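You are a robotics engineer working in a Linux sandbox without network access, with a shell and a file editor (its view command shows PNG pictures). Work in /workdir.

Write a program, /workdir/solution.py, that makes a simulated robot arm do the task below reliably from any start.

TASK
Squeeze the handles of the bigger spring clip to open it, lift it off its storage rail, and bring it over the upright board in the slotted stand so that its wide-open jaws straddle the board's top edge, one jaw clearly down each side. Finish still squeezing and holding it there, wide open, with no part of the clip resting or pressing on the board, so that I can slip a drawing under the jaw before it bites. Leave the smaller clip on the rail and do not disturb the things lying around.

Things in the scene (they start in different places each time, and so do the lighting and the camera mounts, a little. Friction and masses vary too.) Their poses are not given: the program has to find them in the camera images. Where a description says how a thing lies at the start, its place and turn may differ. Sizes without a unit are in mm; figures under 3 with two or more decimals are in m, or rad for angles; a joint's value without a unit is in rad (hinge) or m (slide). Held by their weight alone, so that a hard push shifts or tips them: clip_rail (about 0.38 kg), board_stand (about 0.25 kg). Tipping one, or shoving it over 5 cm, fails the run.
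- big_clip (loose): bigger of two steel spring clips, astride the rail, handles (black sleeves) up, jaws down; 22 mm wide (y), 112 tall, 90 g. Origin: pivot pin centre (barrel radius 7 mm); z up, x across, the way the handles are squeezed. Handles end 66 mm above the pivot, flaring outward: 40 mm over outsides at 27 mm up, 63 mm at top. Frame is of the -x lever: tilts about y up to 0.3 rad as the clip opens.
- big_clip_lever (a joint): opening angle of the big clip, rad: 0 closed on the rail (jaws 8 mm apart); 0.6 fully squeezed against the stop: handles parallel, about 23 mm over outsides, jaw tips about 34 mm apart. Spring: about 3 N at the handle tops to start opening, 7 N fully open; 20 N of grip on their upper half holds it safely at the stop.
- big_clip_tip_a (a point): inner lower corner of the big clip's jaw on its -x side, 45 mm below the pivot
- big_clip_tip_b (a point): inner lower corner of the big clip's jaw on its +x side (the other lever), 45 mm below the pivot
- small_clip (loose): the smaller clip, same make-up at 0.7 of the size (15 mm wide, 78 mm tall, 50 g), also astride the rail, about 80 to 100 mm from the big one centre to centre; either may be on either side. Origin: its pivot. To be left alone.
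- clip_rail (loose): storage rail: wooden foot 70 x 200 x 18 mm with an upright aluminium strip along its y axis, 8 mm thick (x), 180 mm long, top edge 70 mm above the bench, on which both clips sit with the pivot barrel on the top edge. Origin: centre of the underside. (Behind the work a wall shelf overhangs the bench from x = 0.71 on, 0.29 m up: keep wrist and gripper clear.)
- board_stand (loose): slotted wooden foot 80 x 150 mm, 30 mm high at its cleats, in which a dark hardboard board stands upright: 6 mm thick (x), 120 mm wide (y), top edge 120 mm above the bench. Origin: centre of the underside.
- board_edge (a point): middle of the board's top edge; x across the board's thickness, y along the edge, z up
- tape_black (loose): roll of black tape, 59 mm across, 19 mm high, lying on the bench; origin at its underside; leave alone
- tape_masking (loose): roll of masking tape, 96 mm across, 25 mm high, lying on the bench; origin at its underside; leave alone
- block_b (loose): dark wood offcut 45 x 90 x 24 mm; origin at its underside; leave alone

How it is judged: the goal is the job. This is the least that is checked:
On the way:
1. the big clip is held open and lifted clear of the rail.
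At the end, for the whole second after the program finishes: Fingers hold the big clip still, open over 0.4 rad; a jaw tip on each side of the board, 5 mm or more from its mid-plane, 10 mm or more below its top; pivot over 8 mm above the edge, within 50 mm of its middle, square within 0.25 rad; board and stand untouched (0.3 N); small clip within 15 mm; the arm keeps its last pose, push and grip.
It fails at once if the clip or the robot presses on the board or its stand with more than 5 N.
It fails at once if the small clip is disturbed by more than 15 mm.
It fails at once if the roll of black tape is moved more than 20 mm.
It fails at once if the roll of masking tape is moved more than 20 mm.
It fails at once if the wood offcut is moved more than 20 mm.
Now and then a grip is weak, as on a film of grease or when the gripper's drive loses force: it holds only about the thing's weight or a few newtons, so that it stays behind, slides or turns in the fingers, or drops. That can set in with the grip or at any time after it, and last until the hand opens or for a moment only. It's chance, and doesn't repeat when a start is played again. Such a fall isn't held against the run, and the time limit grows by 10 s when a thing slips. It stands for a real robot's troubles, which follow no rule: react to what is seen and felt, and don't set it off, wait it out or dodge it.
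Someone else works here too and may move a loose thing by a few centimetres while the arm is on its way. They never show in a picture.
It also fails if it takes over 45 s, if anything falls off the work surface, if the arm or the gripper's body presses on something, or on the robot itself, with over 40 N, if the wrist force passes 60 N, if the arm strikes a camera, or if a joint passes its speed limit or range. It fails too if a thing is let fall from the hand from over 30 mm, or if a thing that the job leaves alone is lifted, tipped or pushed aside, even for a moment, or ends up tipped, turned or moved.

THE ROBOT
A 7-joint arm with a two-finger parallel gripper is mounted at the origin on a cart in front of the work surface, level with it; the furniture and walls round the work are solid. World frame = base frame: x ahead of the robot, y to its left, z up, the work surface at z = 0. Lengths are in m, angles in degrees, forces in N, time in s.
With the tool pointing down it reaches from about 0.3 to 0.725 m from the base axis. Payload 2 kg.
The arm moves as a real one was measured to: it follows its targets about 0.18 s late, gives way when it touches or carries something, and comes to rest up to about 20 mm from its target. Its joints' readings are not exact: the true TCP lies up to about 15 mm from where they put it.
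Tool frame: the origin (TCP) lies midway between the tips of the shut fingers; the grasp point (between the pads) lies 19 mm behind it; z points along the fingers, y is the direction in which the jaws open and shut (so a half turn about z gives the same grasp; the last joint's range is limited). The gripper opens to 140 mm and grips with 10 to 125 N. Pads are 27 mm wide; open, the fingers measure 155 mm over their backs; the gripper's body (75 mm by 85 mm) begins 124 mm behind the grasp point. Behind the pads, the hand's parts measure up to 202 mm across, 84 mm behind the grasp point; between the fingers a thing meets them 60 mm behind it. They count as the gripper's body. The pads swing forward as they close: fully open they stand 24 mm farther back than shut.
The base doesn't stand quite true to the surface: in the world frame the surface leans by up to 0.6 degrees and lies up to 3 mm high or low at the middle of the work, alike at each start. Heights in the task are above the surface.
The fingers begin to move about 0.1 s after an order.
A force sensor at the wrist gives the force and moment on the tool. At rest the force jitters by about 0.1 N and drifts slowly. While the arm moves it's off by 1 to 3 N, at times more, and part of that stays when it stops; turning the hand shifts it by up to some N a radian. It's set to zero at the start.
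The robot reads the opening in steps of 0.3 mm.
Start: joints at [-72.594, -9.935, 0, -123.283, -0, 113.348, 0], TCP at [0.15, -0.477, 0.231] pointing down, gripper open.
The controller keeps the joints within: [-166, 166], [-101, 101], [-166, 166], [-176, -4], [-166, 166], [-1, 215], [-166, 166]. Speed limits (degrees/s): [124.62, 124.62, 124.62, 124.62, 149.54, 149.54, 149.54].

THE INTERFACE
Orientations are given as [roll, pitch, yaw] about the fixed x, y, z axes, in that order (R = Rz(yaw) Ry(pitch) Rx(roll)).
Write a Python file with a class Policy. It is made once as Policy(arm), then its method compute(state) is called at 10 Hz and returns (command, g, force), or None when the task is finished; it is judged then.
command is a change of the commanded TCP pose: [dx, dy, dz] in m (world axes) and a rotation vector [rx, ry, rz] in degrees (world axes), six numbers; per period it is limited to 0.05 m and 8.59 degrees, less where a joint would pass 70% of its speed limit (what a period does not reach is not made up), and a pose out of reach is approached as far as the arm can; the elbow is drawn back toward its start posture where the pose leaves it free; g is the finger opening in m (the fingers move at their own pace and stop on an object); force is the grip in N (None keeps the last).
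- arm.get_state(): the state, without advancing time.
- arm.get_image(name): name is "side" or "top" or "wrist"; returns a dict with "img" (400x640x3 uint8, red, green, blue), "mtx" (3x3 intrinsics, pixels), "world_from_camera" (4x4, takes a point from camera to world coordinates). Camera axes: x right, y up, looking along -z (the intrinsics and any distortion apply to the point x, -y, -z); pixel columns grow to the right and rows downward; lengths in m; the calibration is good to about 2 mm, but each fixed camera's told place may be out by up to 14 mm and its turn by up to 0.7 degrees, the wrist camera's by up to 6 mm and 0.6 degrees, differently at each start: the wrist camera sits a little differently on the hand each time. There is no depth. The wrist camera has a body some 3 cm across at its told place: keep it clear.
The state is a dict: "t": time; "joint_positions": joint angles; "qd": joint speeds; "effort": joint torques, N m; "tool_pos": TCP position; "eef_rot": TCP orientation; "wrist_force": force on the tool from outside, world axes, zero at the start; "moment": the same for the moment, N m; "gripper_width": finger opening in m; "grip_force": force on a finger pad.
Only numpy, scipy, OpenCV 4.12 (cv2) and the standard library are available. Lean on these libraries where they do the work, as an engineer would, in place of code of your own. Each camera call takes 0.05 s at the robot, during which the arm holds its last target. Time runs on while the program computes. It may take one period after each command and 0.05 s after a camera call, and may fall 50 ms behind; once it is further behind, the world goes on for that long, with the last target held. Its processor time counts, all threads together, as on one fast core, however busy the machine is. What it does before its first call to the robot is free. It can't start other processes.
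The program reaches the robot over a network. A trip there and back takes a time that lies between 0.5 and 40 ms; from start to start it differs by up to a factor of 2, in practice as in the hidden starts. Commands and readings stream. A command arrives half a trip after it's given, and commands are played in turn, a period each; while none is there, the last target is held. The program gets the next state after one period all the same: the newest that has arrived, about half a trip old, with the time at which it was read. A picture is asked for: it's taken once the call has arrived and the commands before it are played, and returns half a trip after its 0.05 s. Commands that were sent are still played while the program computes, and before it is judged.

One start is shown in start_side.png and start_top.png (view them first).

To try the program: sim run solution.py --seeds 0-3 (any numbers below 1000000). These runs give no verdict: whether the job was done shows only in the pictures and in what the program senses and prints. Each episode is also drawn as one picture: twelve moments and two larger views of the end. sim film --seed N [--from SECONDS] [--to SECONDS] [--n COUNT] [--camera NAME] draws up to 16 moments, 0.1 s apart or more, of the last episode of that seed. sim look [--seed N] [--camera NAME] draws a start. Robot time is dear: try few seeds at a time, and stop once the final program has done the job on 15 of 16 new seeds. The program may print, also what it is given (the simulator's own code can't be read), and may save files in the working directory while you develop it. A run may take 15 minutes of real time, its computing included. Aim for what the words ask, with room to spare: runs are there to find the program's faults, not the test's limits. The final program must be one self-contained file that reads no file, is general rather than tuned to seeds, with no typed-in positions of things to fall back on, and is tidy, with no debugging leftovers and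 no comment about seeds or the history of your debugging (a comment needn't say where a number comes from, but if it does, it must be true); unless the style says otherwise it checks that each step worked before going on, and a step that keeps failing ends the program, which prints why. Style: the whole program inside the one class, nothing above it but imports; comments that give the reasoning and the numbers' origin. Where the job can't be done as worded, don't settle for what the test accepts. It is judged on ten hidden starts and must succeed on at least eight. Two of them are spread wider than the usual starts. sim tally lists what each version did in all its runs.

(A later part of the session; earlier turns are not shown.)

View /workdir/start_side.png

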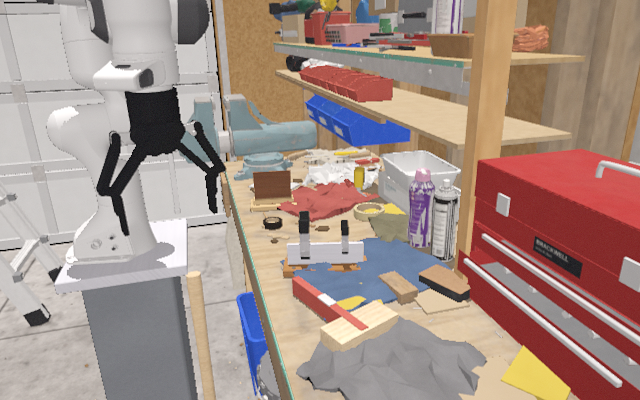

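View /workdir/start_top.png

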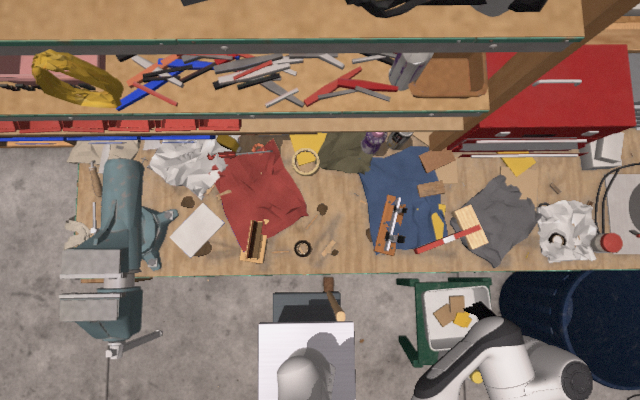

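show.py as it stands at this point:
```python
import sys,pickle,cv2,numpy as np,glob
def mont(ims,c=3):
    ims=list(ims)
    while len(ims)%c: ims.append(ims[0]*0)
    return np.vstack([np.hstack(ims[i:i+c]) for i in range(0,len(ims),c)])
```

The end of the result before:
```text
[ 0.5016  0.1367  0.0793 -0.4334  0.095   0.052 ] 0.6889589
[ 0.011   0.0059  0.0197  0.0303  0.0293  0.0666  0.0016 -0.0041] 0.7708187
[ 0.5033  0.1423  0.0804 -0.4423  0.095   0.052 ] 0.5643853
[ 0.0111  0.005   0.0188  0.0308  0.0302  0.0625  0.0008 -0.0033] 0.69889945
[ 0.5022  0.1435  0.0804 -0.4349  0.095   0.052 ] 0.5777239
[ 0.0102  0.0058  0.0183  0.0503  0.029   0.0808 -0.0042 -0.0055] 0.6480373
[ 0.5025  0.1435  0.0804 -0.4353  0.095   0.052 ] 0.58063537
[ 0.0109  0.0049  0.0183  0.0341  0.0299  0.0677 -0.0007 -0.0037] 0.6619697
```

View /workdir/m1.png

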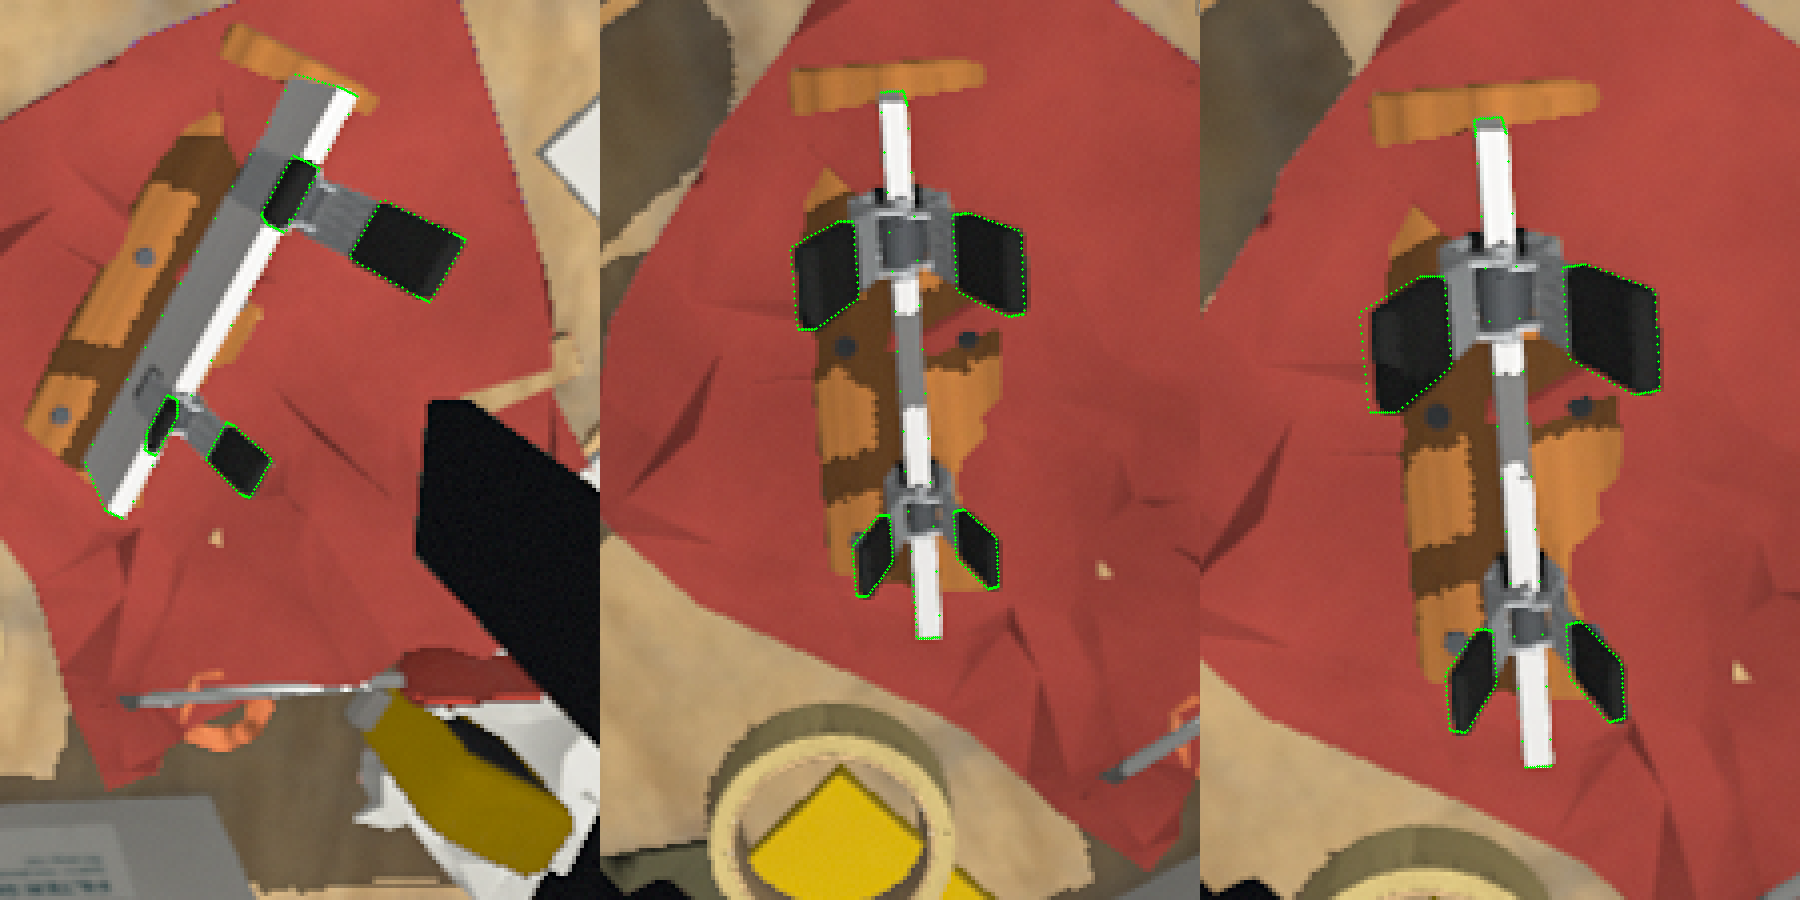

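```bash
cd /workdir; cat > core1.py <<'E'
import cv2
import numpy as np
from scipy.spatial.transform import Rotation


class Policy:
    CORNERS = np.array([[i, j, k] for i in (-1, 1) for j in (-1, 1) for k in (-1, 1)], float)
    FACES = np.array([[0, 1, 3, 2], [4, 6, 7, 5], [0, 4, 5, 1], [2, 3, 7, 6], [0, 2, 6, 4], [1, 5, 7, 3]])

    def __init__(self, arm):
        cv2.setNumThreads(1)
        self.arm = arm
        self.job = None
        self.opening, self.force = 0.14, 40.0
        self.edges = np.array([(a, b, i, j) for i, f in enumerate(self.FACES)
                               for a, b in zip(f, np.roll(f, -1)) if a < b
                               for j, g in enumerate(self.FACES) if j != i and a in g and b in g])
        self.strip = self.box([-0.09, -0.004, -0.059], [0.09, 0.004, -0.007])[None]
        self.board = self.box([-0.06, -0.003, -0.09], [0.06, 0.003, 0.0])[None]
        sleeve = self.box([-0.011, 0, 0], [0.011, 0, 0])
        sleeve[:, 1:] = ([0.0187, 0.031] + (self.CORNERS[:, 2:] > 0) * [0.0113, 0.035]
                         + (self.CORNERS[:, 1:2] < 0) * [-0.005, 0.0016])
        self.sleeves = np.array([sleeve, sleeve * [-1, -1, 1]])
        self.mount_fix = np.eye(4)

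    def compute(self, state):
        self.state = state
        self.pos = np.array(state["tool_pos"])
        self.rot = Rotation.from_euler("xyz", state["eef_rot"], degrees=True)
        if self.job is None:
            self.ref_pos, self.ref_rot = self.pos, self.rot
            self.past = [(self.pos, self.rot)] * 3
            self.job = self.run()
        try:
            return next(self.job), self.opening, self.force
        except StopIteration:
            return None

    # motion
    def step(self, pos, rot, gain=0.0):
        old_pos, old_rot = self.past[0]
        shift = pos - self.ref_pos + gain * np.clip(old_pos - self.pos, -0.008, 0.008)
        turn = (rot * self.ref_rot.inv()).as_rotvec() + gain * np.clip((old_rot * self.rot.inv()).as_rotvec(), -0.025, 0.025)
        self.ref_pos, self.ref_rot = pos, rot
        self.past = self.past[1:] + [(pos, rot)]
        return np.r_[shift, np.degrees(turn)]

    def hold(self, n):
        for _ in range(n):
            yield self.step(self.ref_pos, self.ref_rot)

    def move(self, pos, rot, speed, gain=0.0):
        p0, r0 = self.ref_pos, self.ref_rot
        turn = (rot * r0.inv()).as_rotvec()
        n = int(np.ceil(10 * max(np.linalg.norm(pos - p0) / speed, np.linalg.norm(turn) / 0.7, 0.3)))
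        for u in np.arange(1, n + 1) / n:
            u = u * u * (3 - 2 * u)
            yield self.step(p0 + u * (pos - p0), Rotation.from_rotvec(u * turn) * r0, gain)

    def settle(self, tol, limit=20):
        yield from self.hold(3)
        for _ in range(limit):
            if (abs(self.ref_rot.inv().apply(self.pos - self.ref_pos)) < tol).all():
                break
            yield self.step(self.ref_pos, self.ref_rot, 0.25)
        yield from self.hold(1)

    @staticmethod
    def down(yaw):
        return Rotation.from_euler("xyz", [np.pi, 0, yaw])

    # geometry
    def box(self, lo, hi):
        lo, hi = np.array(lo), np.array(hi)
        return (lo + hi) / 2 + self.CORNERS * (hi - lo) / 2

    @staticmethod
    def place(boxes, poses):
        c, s = np.cos(poses[:, 3, None, None]), np.sin(poses[:, 3, None, None])
        x, y, z = np.moveaxis(boxes, -1, 0)
        return np.stack([c * x - s * y, s * x + c * y, z + 0 * c], -1) + poses[:, None, None, :3]

    @staticmethod
    def project(view, points):
        pose, k = view["world_from_camera"], view["mtx"]
        c = (points - pose[:3, 3]) @ pose[:3, :3]
        return np.stack([k[0, 2] - k[0, 0] * c[..., 0] / c[..., 2],
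                         k[1, 2] + k[1, 1] * c[..., 1] / c[..., 2]], -1).astype(np.float32)

    def outline(self, view, boxes, samples):
        uv = self.project(view, boxes)
        d1 = uv[..., self.FACES[:, 2], :] - uv[..., self.FACES[:, 0], :]
        d2 = uv[..., self.FACES[:, 3], :] - uv[..., self.FACES[:, 1], :]
        front = (d1[..., 0] * d2[..., 1] < d1[..., 1] * d2[..., 0]).astype(np.float32)
        side = front[..., self.edges[:, 2]] - front[..., self.edges[:, 3]]
        start = uv[..., self.edges[:, 0], :]
        run = uv[..., self.edges[:, 1], :] - start
        length = np.hypot(run[..., 0], run[..., 1]) + 1e-6
        normal = np.stack([-run[..., 1], run[..., 0]], -1) * (side / length)[..., None]
        t = (np.arange(samples, dtype=np.float32)[:, None] + 0.5) / samples
        return start[..., None, :] + run[..., None, :] * t, normal[..., None, :], np.minimum(length, 20) * abs(side)

    def contrast(self, view, boxes, feature, gap, samples=4):
        points, normal, weight = self.outline(view, boxes, samples)
        inner, outer = (cv2.remap(feature, (points + d * normal).reshape(len(boxes), -1, 2), None, cv2.INTER_LINEAR,
                                  borderMode=cv2.BORDER_REPLICATE) for d in (-gap, gap))
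        step = np.tanh(inner - outer).reshape(points.shape[:-1]).mean(-1)
        return (step * weight).sum((1, 2)) / weight.sum((1, 2))

    @staticmethod
    def climb(score, x, spread, rounds=8, count=60):
        rng = np.random.default_rng(0)
        shape = np.diag(spread)
        for _ in range(rounds):
            tries = x + rng.standard_normal((count, len(x))) @ shape
            tries[0] = x
            best = tries[np.argsort(-score(tries))[:count // 6]]
            shape = np.linalg.cholesky(0.4 * shape.T @ shape + 0.6 * (best - x).T @ (best - x) / len(best)).T
            x = best.mean(0)
        return x

    @staticmethod
    def grid(*axes):
        return np.stack(np.meshgrid(*axes, indexing="ij"), -1).reshape(-1, len(axes))

    @staticmethod
    def offset(pose, steps):
        c, s = np.cos(pose[3]), np.sin(pose[3])
        return pose[:4] + np.c_[c * steps[:, 0] - s * steps[:, 1], s * steps[:, 0] + c * steps[:, 1], steps[:, 2:4]]

    @staticmethod
    def features(view, blur):
        r, g, b = cv2.split(cv2.GaussianBlur(view["img"], (0, 0), blur).astype(np.float32))
        high, low = cv2.max(cv2.max(r, g), b), cv2.min(cv2.min(r, g), b)
        return -high / 80, (low - high) / 60

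    def look(self):
        view = self.arm.get_image("wrist")
        view["tool"] = view["world_from_camera"] @ np.linalg.inv(self.told_mount)
        view["world_from_camera"] = view["tool"] @ self.mount
        return view

    def survey(self):
        top, side = self.arm.get_image("top"), self.arm.get_image("side")
        cell = 0.004
        floor = self.grid(np.arange(0.25, 0.78, cell), np.arange(-0.5, 0.5, cell))
        shape = (len(np.unique(floor[:, 0])), -1, 2)

        def plan(view, feature, z):
            uv = self.project(view, np.c_[floor, np.full(len(floor), z)])
            return cv2.remap(feature, uv.reshape(shape), None, cv2.INTER_LINEAR)

        img = side["img"].astype(np.float32)
        r, g, b = cv2.split(img)
        around = cv2.blur((r + g + b) / 3, (81, 81))
        brown = np.prod(np.clip([(0.95 - g / around) / 0.3, (r - b - 10) / 15, (70 - r + g) / 20, (r - g - 8) / 10], 0, 1), 0)
        img = top["img"].astype(np.float32) + 20
        maps = [plan(top, np.log(img.min(2)), 0.07),
                cv2.blur(plan(top, np.clip((110 - img.max(2)) / 40, 0, 1), 0.125), (4, 4)),
                plan(top, np.log(img[..., 1]), 0.09),
                plan(top, np.clip(np.log(img[..., 0] / img[..., 2]) / 0.4, 0, 1), 0.09),
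                np.mean([plan(side, brown, z) for z in np.linspace(0.045, 0.105, 5)], 0)]
        size = maps[0].shape[::-1]
        found = [(-1, None), (-1, None)]
        for yaw in np.radians(np.arange(-88, 90, 4)):
            turn = cv2.getRotationMatrix2D((size[0] / 2, size[1] / 2), -np.degrees(yaw), 1)
            turn[1, 2] += (size[0] - size[1]) / 2
            white, dark, light, warm, face = (cv2.warpAffine(m, turn, (size[0], size[0]), borderMode=cv2.BORDER_REPLICATE) for m in maps)
            inside = cv2.warpAffine(np.pad(np.ones((size[1] - 40, size[0] - 20), np.float32), ((20, 20), (10, 10))), turn, (size[0], size[0]))
            ridge = np.clip(white - np.maximum(np.roll(white, 5, 1), np.roll(white, -5, 1)), 0, 0.6)
            handles = cv2.dilate(np.minimum(np.roll(dark, 6, 1), np.roll(dark, -6, 1)), np.ones((31, 1)))
            flanks = [np.maximum(np.roll(light, 3 * s, 1), np.roll(light, 5 * s, 1)) for s in (1, -1)]
            groove = np.clip(np.minimum(*flanks) - light, 0, 0.8) * warm
            scores = (cv2.blur(ridge, (1, 43)) * (0.3 + handles), cv2.blur(groove, (1, 27)) * (0.1 + cv2.blur(face, (1, 25))))
            for i, (score, z) in enumerate(zip(scores, (0.077, 0.12))):
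                _, peak, _, at = cv2.minMaxLoc(score * inside)
                if peak > found[i][0]:
                    col, row = cv2.invertAffineTransform(turn) @ [*at, 1]
                    found[i] = (peak, np.r_[floor[0] + cell * np.array([row, col]), z, yaw])
        return found

    def calibrate(self, view):
        w = self.state["gripper_width"] / 2
        tip = -0.1 * (1 - np.sqrt(1 - (w / 0.1 - 0.05) ** 2))
        pad = self.box([-0.0135, w, tip - 0.03], [0.0135, w + 0.0075, tip])
        pads = np.array([pad, pad * [-1, -1, 1]])
        in_tool = dict(mtx=view["mtx"], world_from_camera=self.told_mount)
        x = np.zeros(4)
        for gap, blur, spread in ((5, 3, 0.004), (2, 1, 0.0015), (1, 0.6, 0.0005)):
            dark = self.features(view, blur)[0]
            score = lambda X: self.contrast(in_tool, self.place(pads, X), dark, gap, 6)
            x = self.climb(score, x, np.array([1, 1, 1, 2]) * spread, 10)
        error = np.eye(4)
        error[:3, :3], error[:3, 3] = Rotation.from_euler("z", x[3]).as_matrix(), x[:3]
        self.mount = np.linalg.inv(error) @ self.told_mount
        view["world_from_camera"] = view["tool"] @ self.mount
        return x, score(x[None])[0]

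    def rail_boxes(self, X):
        big = np.repeat(self.sleeves[None], len(X), 0)
        small, strip = 0.7 * big - [0, 0, 0.0021], np.repeat(self.strip[None], len(X), 0)
        strip[..., 0] += X[:, 4, None, None]
        small[..., 0] += X[:, 5, None, None]
        return [self.place(b, X) for b in (big, small, strip)]

    def rail_scores(self, view, X, maps, gap):
        big, small, strip = self.rail_boxes(X)
        return np.array([self.contrast(view, big, maps[0], gap), self.contrast(view, small, maps[0], gap),
                         self.contrast(view, strip, maps[1], gap, 10)])

    def search_rail(self, view, centre):
        dark, grey = self.features(view, 2)
        X = self.offset(centre, self.grid(np.arange(-0.12, 0.12, 0.004), np.arange(-0.06, 0.06, 0.003), [0], [0]))
        x = X[self.contrast(view, self.place(self.sleeves, X), dark, 3, 2).argmax()]
        steps = self.grid(np.arange(-0.35, 0.35, 0.02), np.arange(-0.075, 0.075, 0.003))
        X = np.c_[np.tile(x[:3], (len(steps), 1)), x[3] + steps[:, 0], steps[:, 1], np.sign(steps[:, 1]) * 0.09]
        x = X[self.contrast(view, self.rail_boxes(X)[2], grey, 3, 6).argmax()]
        X = np.tile(x, (21, 1))
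        X[:, 5] *= np.linspace(0.75, 1.25, 21)
        x = X[self.contrast(view, self.rail_boxes(X)[1], dark, 3).argmax()]
        return self.climb(lambda X: self.rail_scores(view, X, (dark, grey), 3).sum(0), x, [0.003, 0.002, 0.007, 0.015, 0.003, 0.003])

    def fit_rail(self, view, x):
        for gap, blur, spread in ((2, 1.2, 0.002), (1, 0.6, 0.0007)):
            maps = self.features(view, blur)
            x = self.climb(lambda X: [1, 0.5, 1.5] @ self.rail_scores(view, X, maps, gap), x, np.array([1, 1, 2, 5, 1, 1]) * spread)
        return x, self.rail_scores(view, x[None], maps, 1.5)[:, 0]

    def run(self):
        tool = np.eye(4)
        tool[:3, :3], tool[:3, 3] = self.rot.as_matrix(), self.pos
        self.mount = self.told_mount = np.linalg.inv(tool) @ self.arm.get_image("wrist")["world_from_camera"]
        (a, rail), (b, board) = self.survey()
        print(a, rail, b, board)
        yield from self.move(np.r_[rail[:2], 0.23], self.down(rail[3]), 0.28)
        yield from self.hold(4)
        view = self.look()
        print(self.calibrate(view))
        x, q = self.fit_rail(view, self.search_rail(view, rail)); print(self.state['t'], x, q)
        self.opening = 0.1
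        for h in (0.09, 0.036, 0.036):
            yield from self.move(x[:3] + [0, 0, h], self.down(x[3]), 0.1)
            yield from self.settle([0.002, 0.0012, 0.002])
            x, q = self.fit_rail(self.look(), x); print(self.state['t'], x, q, self.pos - x[:3])
        for self.opening in np.linspace(0.07, 0.015, 8):
            yield from self.hold(1)
        self.opening = 0
        yield from self.hold(4)
        self.look()
        for h in (0.02, 0.095):
            yield from self.move(self.ref_pos + [0, 0, h], self.ref_rot, 0.1)
            yield from self.hold(4)
            self.look()
        for lat, z in ((0.09 * np.sign(x[1] - board[1]), 0.23), (0, 0.23)):
            p = self.offset(board, np.array([[0, lat, 0, 0]]))[0]
            yield from self.move(np.r_[p[:2], z], self.down(board[3]), 0.15)
            yield from self.hold(4)
            self.look()
        self.arm.get_image('side')
E
cat > wrap.py <<'E'


import pickle, time
class _Arm:
    def __init__(s,arm): s.arm=arm; s.shots=[]
    def get_state(s): return s.arm.get_state()
    def get_image(s,n):
        im=s.arm.get_image(n); im['name']=n; im['st']=s.arm.get_state(); s.shots.append(im); return im
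class Policy(Policy):
    def __init__(s,arm):
        np.set_printoptions(precision=4,suppress=True,linewidth=200)
        super().__init__(_Arm(arm)); s._log=[]
    def compute(s,st):
        r=super().compute(st)
        s._log.append(dict(st,ref=s.ref_pos,cmd=r))
        if r is None:
            f='d/r_%d.pkl'%(time.time()*1000%1e9); print('saved',f)
            pickle.dump((s._log,s.arm.shots),open(f,'wb'))
        return r
E
cat > t4.py <<'E'
from show import *
from core1 import Policy
import time
np.set_printoptions(precision=3,suppress=True,linewidth=200)
for f in sorted(glob.glob('d/p2*')):
    sh={s['name']:s for s in pickle.load(open(f,'rb'))[1]}
    class A: get_image=lambda s,n:sh[n]
    t=time.process_time();print(Policy(A()).survey(),round(time.process_time()-t,2))
E
python3 t4.py
```

```text
[(0.5018002390861511, array([ 0.438,  0.194,  0.077, -0.349])), (0.8672088384628296, array([ 0.497, -0.082,  0.12 , -0.279]))] 0.46
[(0.49113133549690247, array([ 0.491,  0.26 ,  0.077, -0.349])), (0.32073143124580383, array([ 0.464, -0.047,  0.12 , -0.419]))] 0.25
[(0.5912656188011169, array([ 0.474, -0.063,  0.077,  0.419])), (0.6929275989532471, array([0.552, 0.264, 0.12 , 0.   ]))] 0.23
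[(0.6374800205230713, array([ 0.487, -0.211,  0.077,  0.07 ])), (0.8417561054229736, array([ 0.524,  0.189,  0.12 , -0.279]))] 0.23
[(0.6375064849853516, array([ 0.505, -0.108,  0.077, -0.209])), (0.8443801999092102, array([ 0.57 ,  0.103,  0.12 , -0.419]))] 0.26
[(0.4171045422554016, array([ 0.556,  0.174,  0.077, -0.07 ])), (0.7818154692649841, array([ 0.557, -0.211,  0.12 , -0.07 ]))] 0.29
[(0.6585707664489746, array([ 0.513, -0.245,  0.077, -0.209])), (0.8686148524284363, array([0.505, 0.217, 0.12 , 0.349]))] 0.24
[(0.5052151083946228, array([0.463, 0.271, 0.077, 0.209])), (0.8796738982200623, array([ 0.555, -0.272,  0.12 , -0.14 ]))] 0.25
[(0.5573429465293884, array([ 0.557, -0.13 ,  0.077,  0.279])), (0.8030977845191956, array([0.45 , 0.053, 0.12 , 0.349]))] 0.29
[(0.2984063923358917, array([ 0.488,  0.266,  0.077, -0.279])), (0.6596993803977966, array([ 0.463, -0.178,  0.12 ,  0.279]))] 0.59
[(0.5493456125259399, array([ 0.467,  0.184,  0.077, -0.419])), (0.7898496985435486, array([ 0.484, -0.193,  0.12 , -0.349]))] 0.34
[(0.5870590806007385, array([ 0.594, -0.106,  0.077, -0.279])), (0.8421735763549805, array([ 0.561,  0.229,  0.12 , -0.279]))] 0.35
[(0.462581992149353, array([ 0.545,  0.002,  0.077, -0.209])), (0.6846649646759033, array([ 0.596,  0.356,  0.12 , -0.489]))] 0.38
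[(0.3343619704246521, array([ 0.533,  0.177,  0.077, -0.349])), (0.7167308926582336, array([ 0.454, -0.181,  0.12 , -0.14 ]))] 0.5
[(0.5477151274681091, array([ 0.554, -0.28 ,  0.077,  0.349])), (0.8424807190895081, array([0.602, 0.096, 0.12 , 0.209]))] 0.49
[(0.5693134665489197, array([ 0.453, -0.246,  0.077, -0.14 ])), (0.8799170255661011, array([0.411, 0.136, 0.12 , 0.349]))] 0.58
```

```bash
cd /workdir; cat core1.py wrap.py > dev.py; sim run dev.py --seeds 0-1
```

```text
seed 0: ran (17.95 s, 0.28 s of it while the program computed)
  peaks (forces smoothed over 0.04 s; joint_speed as a share of its limit): {'wrist_N': 5.85, 'joint_speed': 0.37}
  printed:
    0.6094026565551758 [ 0.5443  0.1299  0.077  -0.4887] 0.8800000548362732 [ 0.5705 -0.158   0.12    0.1396]
    (array([ 0.0036, -0.0012, -0.0022, -0.0079]), np.float32(0.49676827))
    3.4083 [ 0.503   0.1422  0.0812 -0.442   0.0504  0.091 ] [0.8758 0.8546 0.7336]
    5.4417 [ 0.5021  0.1444  0.0811 -0.4371  0.052   0.0911] [0.835  0.8729 0.7382] [ 0.0007 -0.0034  0.0908]
    7.4083 [ 0.5013  0.1459  0.0804 -0.4347  0.0524  0.0915] [0.8513 0.8825 0.7286] [ 0.0021 -0.0011  0.0357]
    9.975 [ 0.5014  0.146   0.0804 -0.4348  0.0524  0.0914] [0.8525 0.8283 0.7231] [0.0012 0.0001 0.0341]
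    saved d/r_218051785.pkl
seed 1: ran (18.35 s, 0.35 s of it while the program computed)
  peaks (forces smoothed over 0.04 s; joint_speed as a share of its limit): {'wrist_N': 7.1, 'joint_speed': 0.27}
  printed:
    0.5938058495521545 [ 0.4738 -0.0626  0.077   0.4189] 0.692747175693512 [0.5534 0.2673 0.12   0.0698]
    (array([ 0.0026,  0.0042, -0.0018, -0.0029]), np.float32(0.57048285))
    3.375 [ 0.5313 -0.0689  0.0805  0.4085 -0.0459 -0.0939] [0.8295 0.6875 0.6498]
    5.7333 [ 0.5306 -0.0682  0.0816  0.4115 -0.0453 -0.0931] [0.7918 0.7438 0.7221] [ 0.0007 -0.0009  0.09  ]
    7.7167 [ 0.53   -0.067   0.0808  0.413  -0.0452 -0.093 ] [0.8129 0.7509 0.6422] [ 0.0002 -0.0021  0.0366]
    10.0917 [ 0.5299 -0.0669  0.081   0.4126 -0.045  -0.093 ] [0.8075 0.753  0.6407] [-0.0017 -0.0003  0.0363]
    saved d/r_218052863.pkl
seed 0 drawn, picture: /workdir/pics/film_20_0.png
seed 1 drawn, picture: /workdir/pics/film_20_1.png
2 run
```

```bash
cd /workdir; python3 -c "
from show import *
np.set_printoptions(precision=4,suppress=True,linewidth=200)
O=[]
for f in sorted(glob.glob('d/r_*')):
  log,sh=pickle.load(open(f,'rb'))
  O+=[cv2.resize(s['img'][100:300,230:450,::-1],None,fx=1.75,fy=1.75,interpolation=cv2.INTER_CUBIC) for s in [sh[3]]+sh[6:9]+sh[10:11]]
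  cv2.imwrite('m2.png' if len(O)==5 else 'm3.png',np.hstack([cv2.resize(s['img'][110:290,230:450,::-1],None,fx=4,fy=4,interpolation=cv2.INTER_CUBIC) for s in [sh[9],sh[11]]]))
  for l in log[30:125]: print('%.2f'%l['t'],l['ref'],(l['tool_pos']-l['ref'])*1000,l['eef_rot'].round(2),l['wrist_force'].round(2),round(l['gripper_width'],4),round(l['grip_force'],1))
cv2.imwrite('m1.png',mont(O,5))
" | head -95
```

View /workdir/m1.png

View /workdir/m2.png

View /workdir/m3.png

View /workdir/pics/film_20_0.png

```text
3.41 [0.5425 0.1304 0.2275] [-0.8598 -0.789  -0.903 ] [-179.5    -0.05  -27.1 ] [-0.96 -0.28 -0.17] 0.1399 0.0
3.64 [0.5379 0.1318 0.2208] [ 4.3046 -2.019   6.3758] [-179.45   -0.11  -27.09] [-0.87 -0.11 -0.31] 0.1399 0.0
3.74 [0.5312 0.1338 0.2114] [10.7931 -3.4753 15.7855] [-179.44   -0.1   -27.03] [-0.85 -0.1  -0.51] 0.1219 0.0
3.84 [0.5237 0.136  0.2006] [17.8594 -4.9128 26.0577] [-179.47   -0.05  -26.94] [-0.31 -0.22  0.49] 0.1005 0.0
3.94 [0.5161 0.1383 0.1898] [21.6414 -6.08   32.929 ] [-179.76    0.31  -26.74] [-0.77  0.12  0.22] 0.1 0.0
4.04 [0.5095 0.1403 0.1804] [23.0141 -5.8617 33.613 ] [179.94   0.67 -26.4 ] [-0.42 -0.14  1.05] 0.1 0.0
4.14 [0.5048 0.1417 0.1738] [22.2423 -4.1167 27.9633] [179.76   0.87 -25.95] [-0.52 -0.82 -0.15] 0.1 0.0
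4.24 [0.503  0.1422 0.1712] [17.7377 -1.6827 17.2653] [179.57   1.04 -25.48] [-0.38 -0.35  0.23] 0.1 0.0
4.34 [0.503  0.1422 0.1712] [11.3077  0.2755  5.9754] [179.38   1.14 -25.09] [-1.11 -0.13 -1.2 ] 0.1 0.0
4.44 [0.503  0.1422 0.1712] [ 5.9268  1.0477 -1.4939] [179.2    1.15 -24.82] [-0.71  0.02 -0.88] 0.1 0.0
4.54 [0.503  0.1422 0.1712] [ 2.6595  0.788  -4.5374] [179.08   1.1  -24.72] [-0.86  0.32 -0.61] 0.1 0.0
4.64 [0.503  0.1422 0.1712] [ 1.5362 -0.002  -4.356 ] [179.04   0.99 -24.74] [-0.66 -0.11 -0.26] 0.1 0.0
4.74 [0.503  0.1422 0.1712] [ 1.5949 -0.72   -3.1338] [179.07   0.86 -24.79] [-0.77 -0.16  0.02] 0.1 0.0
4.84 [0.503  0.1422 0.1712] [ 1.9989 -1.1822 -2.1351] [179.15   0.71 -24.84] [-0.58  0.11 -0.05] 0.1 0.0
4.94 [0.503  0.1422 0.1712] [ 2.4199 -1.5342 -1.4786] [179.27   0.49 -24.87] [-0.44  0.14 -0.03] 0.1 0.0
5.04 [0.503  0.1422 0.1712] [ 2.4554 -1.8446 -0.9737] [179.38   0.25 -24.88] [-0.78 -0.31 -0.24] 0.1 0.0
5.14 [0.503  0.1422 0.1712] [ 2.0694 -1.9806 -0.4918] [179.5    0.02 -24.89] [-0.97 -0.21 -0.62] 0.1 0.0
5.24 [0.503  0.1422 0.1712] [ 1.3611 -1.8111 -0.0252] [179.63  -0.13 -24.92] [-0.72 -0.25  0.02] 0.1 0.0
5.34 [0.503  0.1422 0.1712] [ 0.5375 -1.5375  0.3857] [179.76  -0.22 -24.96] [-0.69 -0.01 -0.05] 0.1 0.0
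5.44 [0.503  0.1423 0.1672] [-0.1494 -1.4214  4.6877] [179.87  -0.26 -25.  ] [-0.93 -0.06  0.16] 0.1 0.0
5.61 [0.5028 0.1427 0.1572] [-0.6681 -1.7736 14.8914] [179.94  -0.29 -25.01] [-0.59  0.03  0.01] 0.1 0.0
5.71 [0.5026 0.1433 0.1442] [-0.3868 -2.1971 27.3149] [-180.     -0.33  -25.01] [-0.29 -0.41  0.31] 0.1 0.0
5.81 [0.5023 0.1438 0.1311] [-0.1913 -2.5395 37.4923] [-179.85   -0.47  -24.99] [-0.19  0.33  0.56] 0.1 0.0
5.91 [0.5022 0.1442 0.1211] [-0.9784 -2.7297 41.0156] [-179.67   -0.66  -24.94] [-0.42 -0.35  0.82] 0.1 0.0
6.01 [0.5021 0.1444 0.1171] [-2.5467 -2.264  34.7967] [-179.48   -0.74  -24.85] [-0.65  0.46  0.62] 0.1 0.0
6.11 [0.5021 0.1444 0.1171] [-4.2603 -1.2756 22.4716] [-179.35   -0.64  -24.76] [-0.7   0.12  0.04] 0.1 0.0
6.21 [0.5021 0.1444 0.1171] [-5.7605 -0.3951 11.3025] [-179.3    -0.39  -24.73] [-1.11 -0.42 -0.63] 0.1 0.0
6.31 [0.5021 0.1444 0.1171] [-6.5962  0.1054  4.4022] [-179.32   -0.13  -24.72] [-1.2  -0.1  -1.04] 0.1 0.0
6.41 [0.5021 0.1444 0.1171] [-6.5709  0.2233  2.1868] [-179.32   -0.02  -24.74] [-0.4   0.04 -0.51] 0.1 0.0
6.51 [0.5021 0.1444 0.1171] [-6.3721  0.2105  2.1654] [-179.3    -0.03  -24.75] [-0.85 -0.17 -0.07] 0.1 0.0
6.61 [0.5021 0.1444 0.1171] [-6.3377  0.3472  2.1962] [-179.29   -0.04  -24.79] [-0.55  0.12 -0.01] 0.1 0.0
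6.71 [0.5021 0.1444 0.1171] [-6.3935  0.5681  2.2094] [-179.28   -0.03  -24.9 ] [-0.71  0.16 -0.1 ] 0.1 0.0
6.81 [0.5021 0.1444 0.1171] [-6.4371  0.6879  2.1929] [-179.29   -0.04  -25.01] [-0.6  -0.07 -0.04] 0.1 0.0
6.91 [0.5021 0.1444 0.1171] [-6.4292  0.3172  1.8582] [-179.4    -0.08  -25.09] [-1.06  0.34  0.12] 0.1 0.0
7.01 [0.5021 0.1444 0.1171] [-5.8297 -0.0931  1.3353] [-179.53   -0.14  -25.13] [-0.91 -0.14  0.01] 0.1 0.0
7.11 [0.5021 0.1444 0.1171] [-4.4009 -0.2265  0.7932] [-179.64   -0.21  -25.14] [-1.06  0.34 -0.02] 0.1 0.0
7.21 [0.5021 0.1444 0.1171] [-2.4878 -0.1417  0.2055] [-179.71   -0.25  -25.14] [-0.83  0.19 -0.07] 0.1 0.0
7.31 [0.5021 0.1444 0.1171] [-0.4998  0.084  -0.414 ] [-179.75   -0.27  -25.12] [-0.37 -0.08 -0.32] 0.1 0.0
7.41 [0.5019 0.1448 0.1169] [ 1.5057 -0.0148 -0.7938] [-179.76   -0.28  -25.1 ] [-0.78 -0.02 -0.01] 0.1 0.0
7.58 [0.5015 0.1455 0.1166] [ 3.6822 -0.3173 -1.1589] [-179.76   -0.25  -25.08] [-0.34  0.19 -0.21] 0.1 0.0
7.67 [0.5013 0.1459 0.1164] [ 4.1741 -0.4962 -1.1731] [-179.76   -0.24  -25.07] [-0.46  0.14 -0.16] 0.1 0.0
7.78 [0.5013 0.1459 0.1164] [ 4.0753 -0.1349 -1.2495] [-179.77   -0.24  -25.03] [-0.37  0.25 -0.2 ] 0.1 0.0
7.88 [0.5013 0.1459 0.1164] [ 3.8989  0.4804 -1.2467] [-179.77   -0.24  -24.98] [-0.34  0.35 -0.21] 0.1 0.0
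7.97 [0.5013 0.1459 0.1164] [ 3.7291  1.0345 -1.2587] [-179.78   -0.24  -24.94] [-0.67 -0.01 -0.22] 0.1 0.0
8.07 [0.5013 0.1459 0.1164] [ 3.6599  1.2702 -1.2655] [-179.78   -0.24  -24.92] [-0.28  0.3  -0.08] 0.1 0.0
8.18 [0.5013 0.1459 0.1164] [ 3.6771  1.2205 -1.265 ] [-179.78   -0.25  -24.92] [-0.38  0.2  -0.02] 0.1 0.0
8.28 [0.5013 0.1459 0.1164] [ 3.7099  1.0927 -1.2738] [-179.79   -0.25  -24.94] [-0.36  0.11 -0.12] 0.1 0.0
8.38 [0.5013 0.1459 0.1164] [ 3.7428  0.9844 -1.2695] [-179.79   -0.25  -24.95] [-0.46 -0.02 -0.3 ] 0.1 0.0
8.47 [0.5013 0.1459 0.1164] [ 3.7525  0.9392 -1.2772] [-179.79   -0.25  -24.95] [-0.55 -0.06  0.2 ] 0.1 0.0
8.57 [0.5013 0.1459 0.1164] [ 3.7475  0.9417 -1.2855] [-179.8    -0.25  -24.95] [-0.6  -0.13  0.06] 0.1 0.0
8.68 [0.5013 0.1459 0.1164] [ 3.7349  0.9814 -1.287 ] [-179.8    -0.26  -24.94] [-0.64 -0.08 -0.13] 0.1 0.0
8.78 [0.5013 0.1459 0.1164] [ 3.7274  1.0199 -1.2819] [-179.8    -0.26  -24.94] [-0.22 -0.06 -0.08] 0.1 0.0
8.88 [0.5013 0.1459 0.1164] [ 3.7071  1.0577 -1.2966] [-179.8    -0.26  -24.93] [-0.57 -0.17 -0.18] 0.1 0.0
8.97 [0.5013 0.1459 0.1164] [ 3.7073  1.0694 -1.2953] [-179.81   -0.26  -24.93] [-0.48 -0.25 -0.04] 0.1 0.0
9.07 [0.5013 0.1459 0.1164] [ 3.7089  1.0678 -1.2932] [-179.81   -0.26  -24.93] [-0.53 -0.03  0.09] 0.1 0.0
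9.18 [0.5013 0.1459 0.1164] [ 3.7072  1.0552 -1.2969] [-179.81   -0.27  -24.93] [-0.64 -0.07  0.16] 0.1 0.0
9.28 [0.5013 0.1459 0.1164] [ 3.7148  1.0365 -1.2996] [-179.81   -0.27  -24.93] [-0.59  0.12  0.21] 0.1 0.0
9.38 [0.5013 0.1459 0.1164] [ 3.719   1.0133 -1.3026] [-179.82   -0.27  -24.93] [-0.46  0.04  0.13] 0.1 0.0
9.47 [0.5013 0.1459 0.1164] [ 3.6896  0.9775 -1.3173] [-179.82   -0.27  -24.93] [-0.4  -0.01  0.12] 0.1 0.0
9.57 [0.5013 0.1459 0.1164] [ 3.3299  0.8473 -1.4164] [-179.86   -0.22  -24.93] [-0.54 -0.07 -0.09] 0.1 0.0
9.68 [0.5013 0.1459 0.1164] [ 2.7502  0.6593 -1.5691] [-179.93   -0.15  -24.94] [-0.71 -0.5   0.15] 0.1 0.0
9.78 [0.5013 0.1459 0.1164] [ 2.1565  0.4673 -1.7328] [180.    -0.07 -24.94] [-0.73 -0.32  0.06] 0.1 0.0
9.88 [0.5013 0.1459 0.1164] [ 1.654   0.3086 -1.8633] [179.94  -0.01 -24.94] [-0.63 -0.08  0.02] 0.1 0.0
9.97 [0.5013 0.1459 0.1164] [ 1.2763  0.1821 -1.9535] [179.9    0.04 -24.94] [-0.83 -0.26  0.07] 0.1 0.0
10.14 [0.5013 0.1459 0.1164] [ 1.0297  0.0889 -1.8596] [179.87   0.06 -24.94] [-0.78 -0.03  0.14] 0.1 0.0
10.24 [0.5013 0.1459 0.1164] [ 1.033   0.1052 -1.7407] [179.87   0.06 -24.94] [-0.54 -0.2   0.09] 0.0817 0.0
10.34 [0.5013 0.1459 0.1164] [ 1.018   0.0823 -1.7035] [179.87   0.06 -24.94] [-0.67 -0.22  1.65] 0.0624 2.3
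10.44 [0.5013 0.1459 0.1164] [2.1935 0.3538 1.0595] [-179.97   -0.15  -24.94] [-0.86  0.14 -0.27] 0.0544 3.6
10.54 [0.5013 0.1459 0.1164] [2.3603 0.3787 2.8894] [-179.93   -0.23  -24.93] [-0.69 -0.36 -0.29] 0.0466 4.3
10.64 [0.5013 0.1459 0.1164] [2.7075 0.4197 4.3583] [-179.88   -0.3   -24.94] [-0.63 -0.74 -0.2 ] 0.0389 4.9
10.74 [0.5013 0.1459 0.1164] [3.0576 0.5009 5.6028] [-179.83   -0.36  -24.94] [-0.43 -0.38  0.22] 0.0311 5.6
10.84 [0.5013 0.1459 0.1164] [3.0243 0.5164 6.4534] [-179.82   -0.38  -24.93] [-0.55 -0.22 -0.04] 0.0233 7.7
10.94 [0.5013 0.1459 0.1164] [2.7753 0.1348 6.7063] [-179.86   -0.36  -24.95] [-0.31  0.31  1.94] 0.0198 40.4
11.04 [0.5013 0.1459 0.1164] [2.7606 0.1888 6.7117] [-179.86   -0.36  -24.94] [-0.48  0.03  1.79] 0.0198 40.3
11.14 [0.5013 0.1459 0.1164] [2.7616 0.1699 6.7077] [-179.86   -0.36  -24.95] [-0.7  -0.08  1.76] 0.0198 40.3
11.24 [0.5013 0.1459 0.1216] [2.7643 0.1679 1.5246] [-179.86   -0.36  -24.95] [-0.39  0.12  1.37] 0.0198 40.3
11.41 [0.5013 0.1459 0.1312] [ 2.7558  0.1685 -8.1109] [-179.86   -0.36  -24.95] [-0.4  -0.11  1.59] 0.0198 40.3
11.51 [0.5013 0.1459 0.1364] [  2.7383   0.1635 -13.2848] [-179.86   -0.35  -24.95] [-0.19  0.17  1.3 ] 0.0198 40.3
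11.61 [0.5013 0.1459 0.1364] [  1.1237  -0.2757 -13.0198] [179.97  -0.17 -24.94] [-0.96 -0.14 -1.38] 0.0198 40.0
11.71 [0.5013 0.1459 0.1364] [ -1.4453  -1.0218 -11.0838] [179.7    0.13 -24.94] [-0.69 -0.18 -1.35] 0.0198 40.0
11.81 [0.5013 0.1459 0.1364] [-1.9828 -1.2185 -7.3533] [179.65   0.15 -24.94] [-0.67 -0.09 -0.87] 0.0198 40.0
11.91 [0.5013 0.1459 0.1364] [-1.8351 -1.2085 -4.5194] [179.72   0.06 -24.93] [-0.27 -0.11 -0.48] 0.0198 40.0
12.01 [0.5013 0.1459 0.1391] [-1.8541 -1.2205 -6.0327] [179.75   0.01 -24.93] [-0.5  -0.33 -1.23] 0.0198 40.0
12.18 [0.5013 0.1459 0.1463] [ -1.9406  -1.2682 -13.176 ] [179.74   0.02 -24.94] [-0.47 -0.24 -1.26] 0.0198 40.0
12.28 [0.5013 0.1459 0.1569] [ -2.111   -1.3192 -23.7777] [179.72   0.05 -24.94] [-0.64 -0.06 -1.49] 0.0198 40.0
12.38 [0.5013 0.1459 0.1699] [ -2.5231  -1.4538 -35.1732] [179.63   0.15 -24.94] [-0.88  0.17 -1.99] 0.0198 40.0
12.47 [0.5013 0.1459 0.1839] [ -2.7094  -1.5635 -44.0092] [179.52   0.26 -24.94] [-0.92  0.27 -1.48] 0.0198 40.0
12.57 [0.5013 0.1459 0.198 ] [ -2.5065  -1.5962 -48.4648] [179.43   0.32 -24.95] [-0.52  0.64 -1.69] 0.0198 40.0
12.68 [0.5013 0.1459 0.2109] [ -2.1514  -1.627  -48.2297] [179.4    0.3  -24.96] [-0.89 -0.23 -1.75] 0.0198 40.0
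12.78 [0.5013 0.1459 0.2215] [ -1.9141  -1.6603 -43.7455] [179.42   0.23 -24.96] [-0.56  0.24 -1.65] 0.0198 40.0
12.88 [0.5013 0.1459 0.2288] [ -1.8669  -1.7429 -35.6145] [179.46   0.14 -24.97] [-0.99  0.15 -0.84] 0.0198 40.0
12.97 [0.5013 0.1459 0.2314] [ -1.9171  -1.8155 -24.2409] [179.51   0.04 -24.98] [-0.08 -0.36 -0.38] 0.0198 40.0
13.07 [0.5013 0.1459 0.2314] [ -1.8918  -1.8591 -12.7959] [179.57  -0.06 -24.98] [-0.14  0.21 -0.54] 0.0198 40.0
13.18 [0.5013 0.1459 0.2314] [-1.6636 -1.8304 -5.0539] [179.63  -0.14 -24.99] [-0.76  0.11 -0.03] 0.0198 40.0
13.28 [0.5013 0.1459 0.2314] [-1.3217 -1.7484 -1.5874] [179.68  -0.2  -24.99] [-0.85 -0.17 -0.96] 0.0198 40.0
Exception ignored on flushing sys.stdout:
BrokenPipeError: [Errno 32] Broken pipe
```

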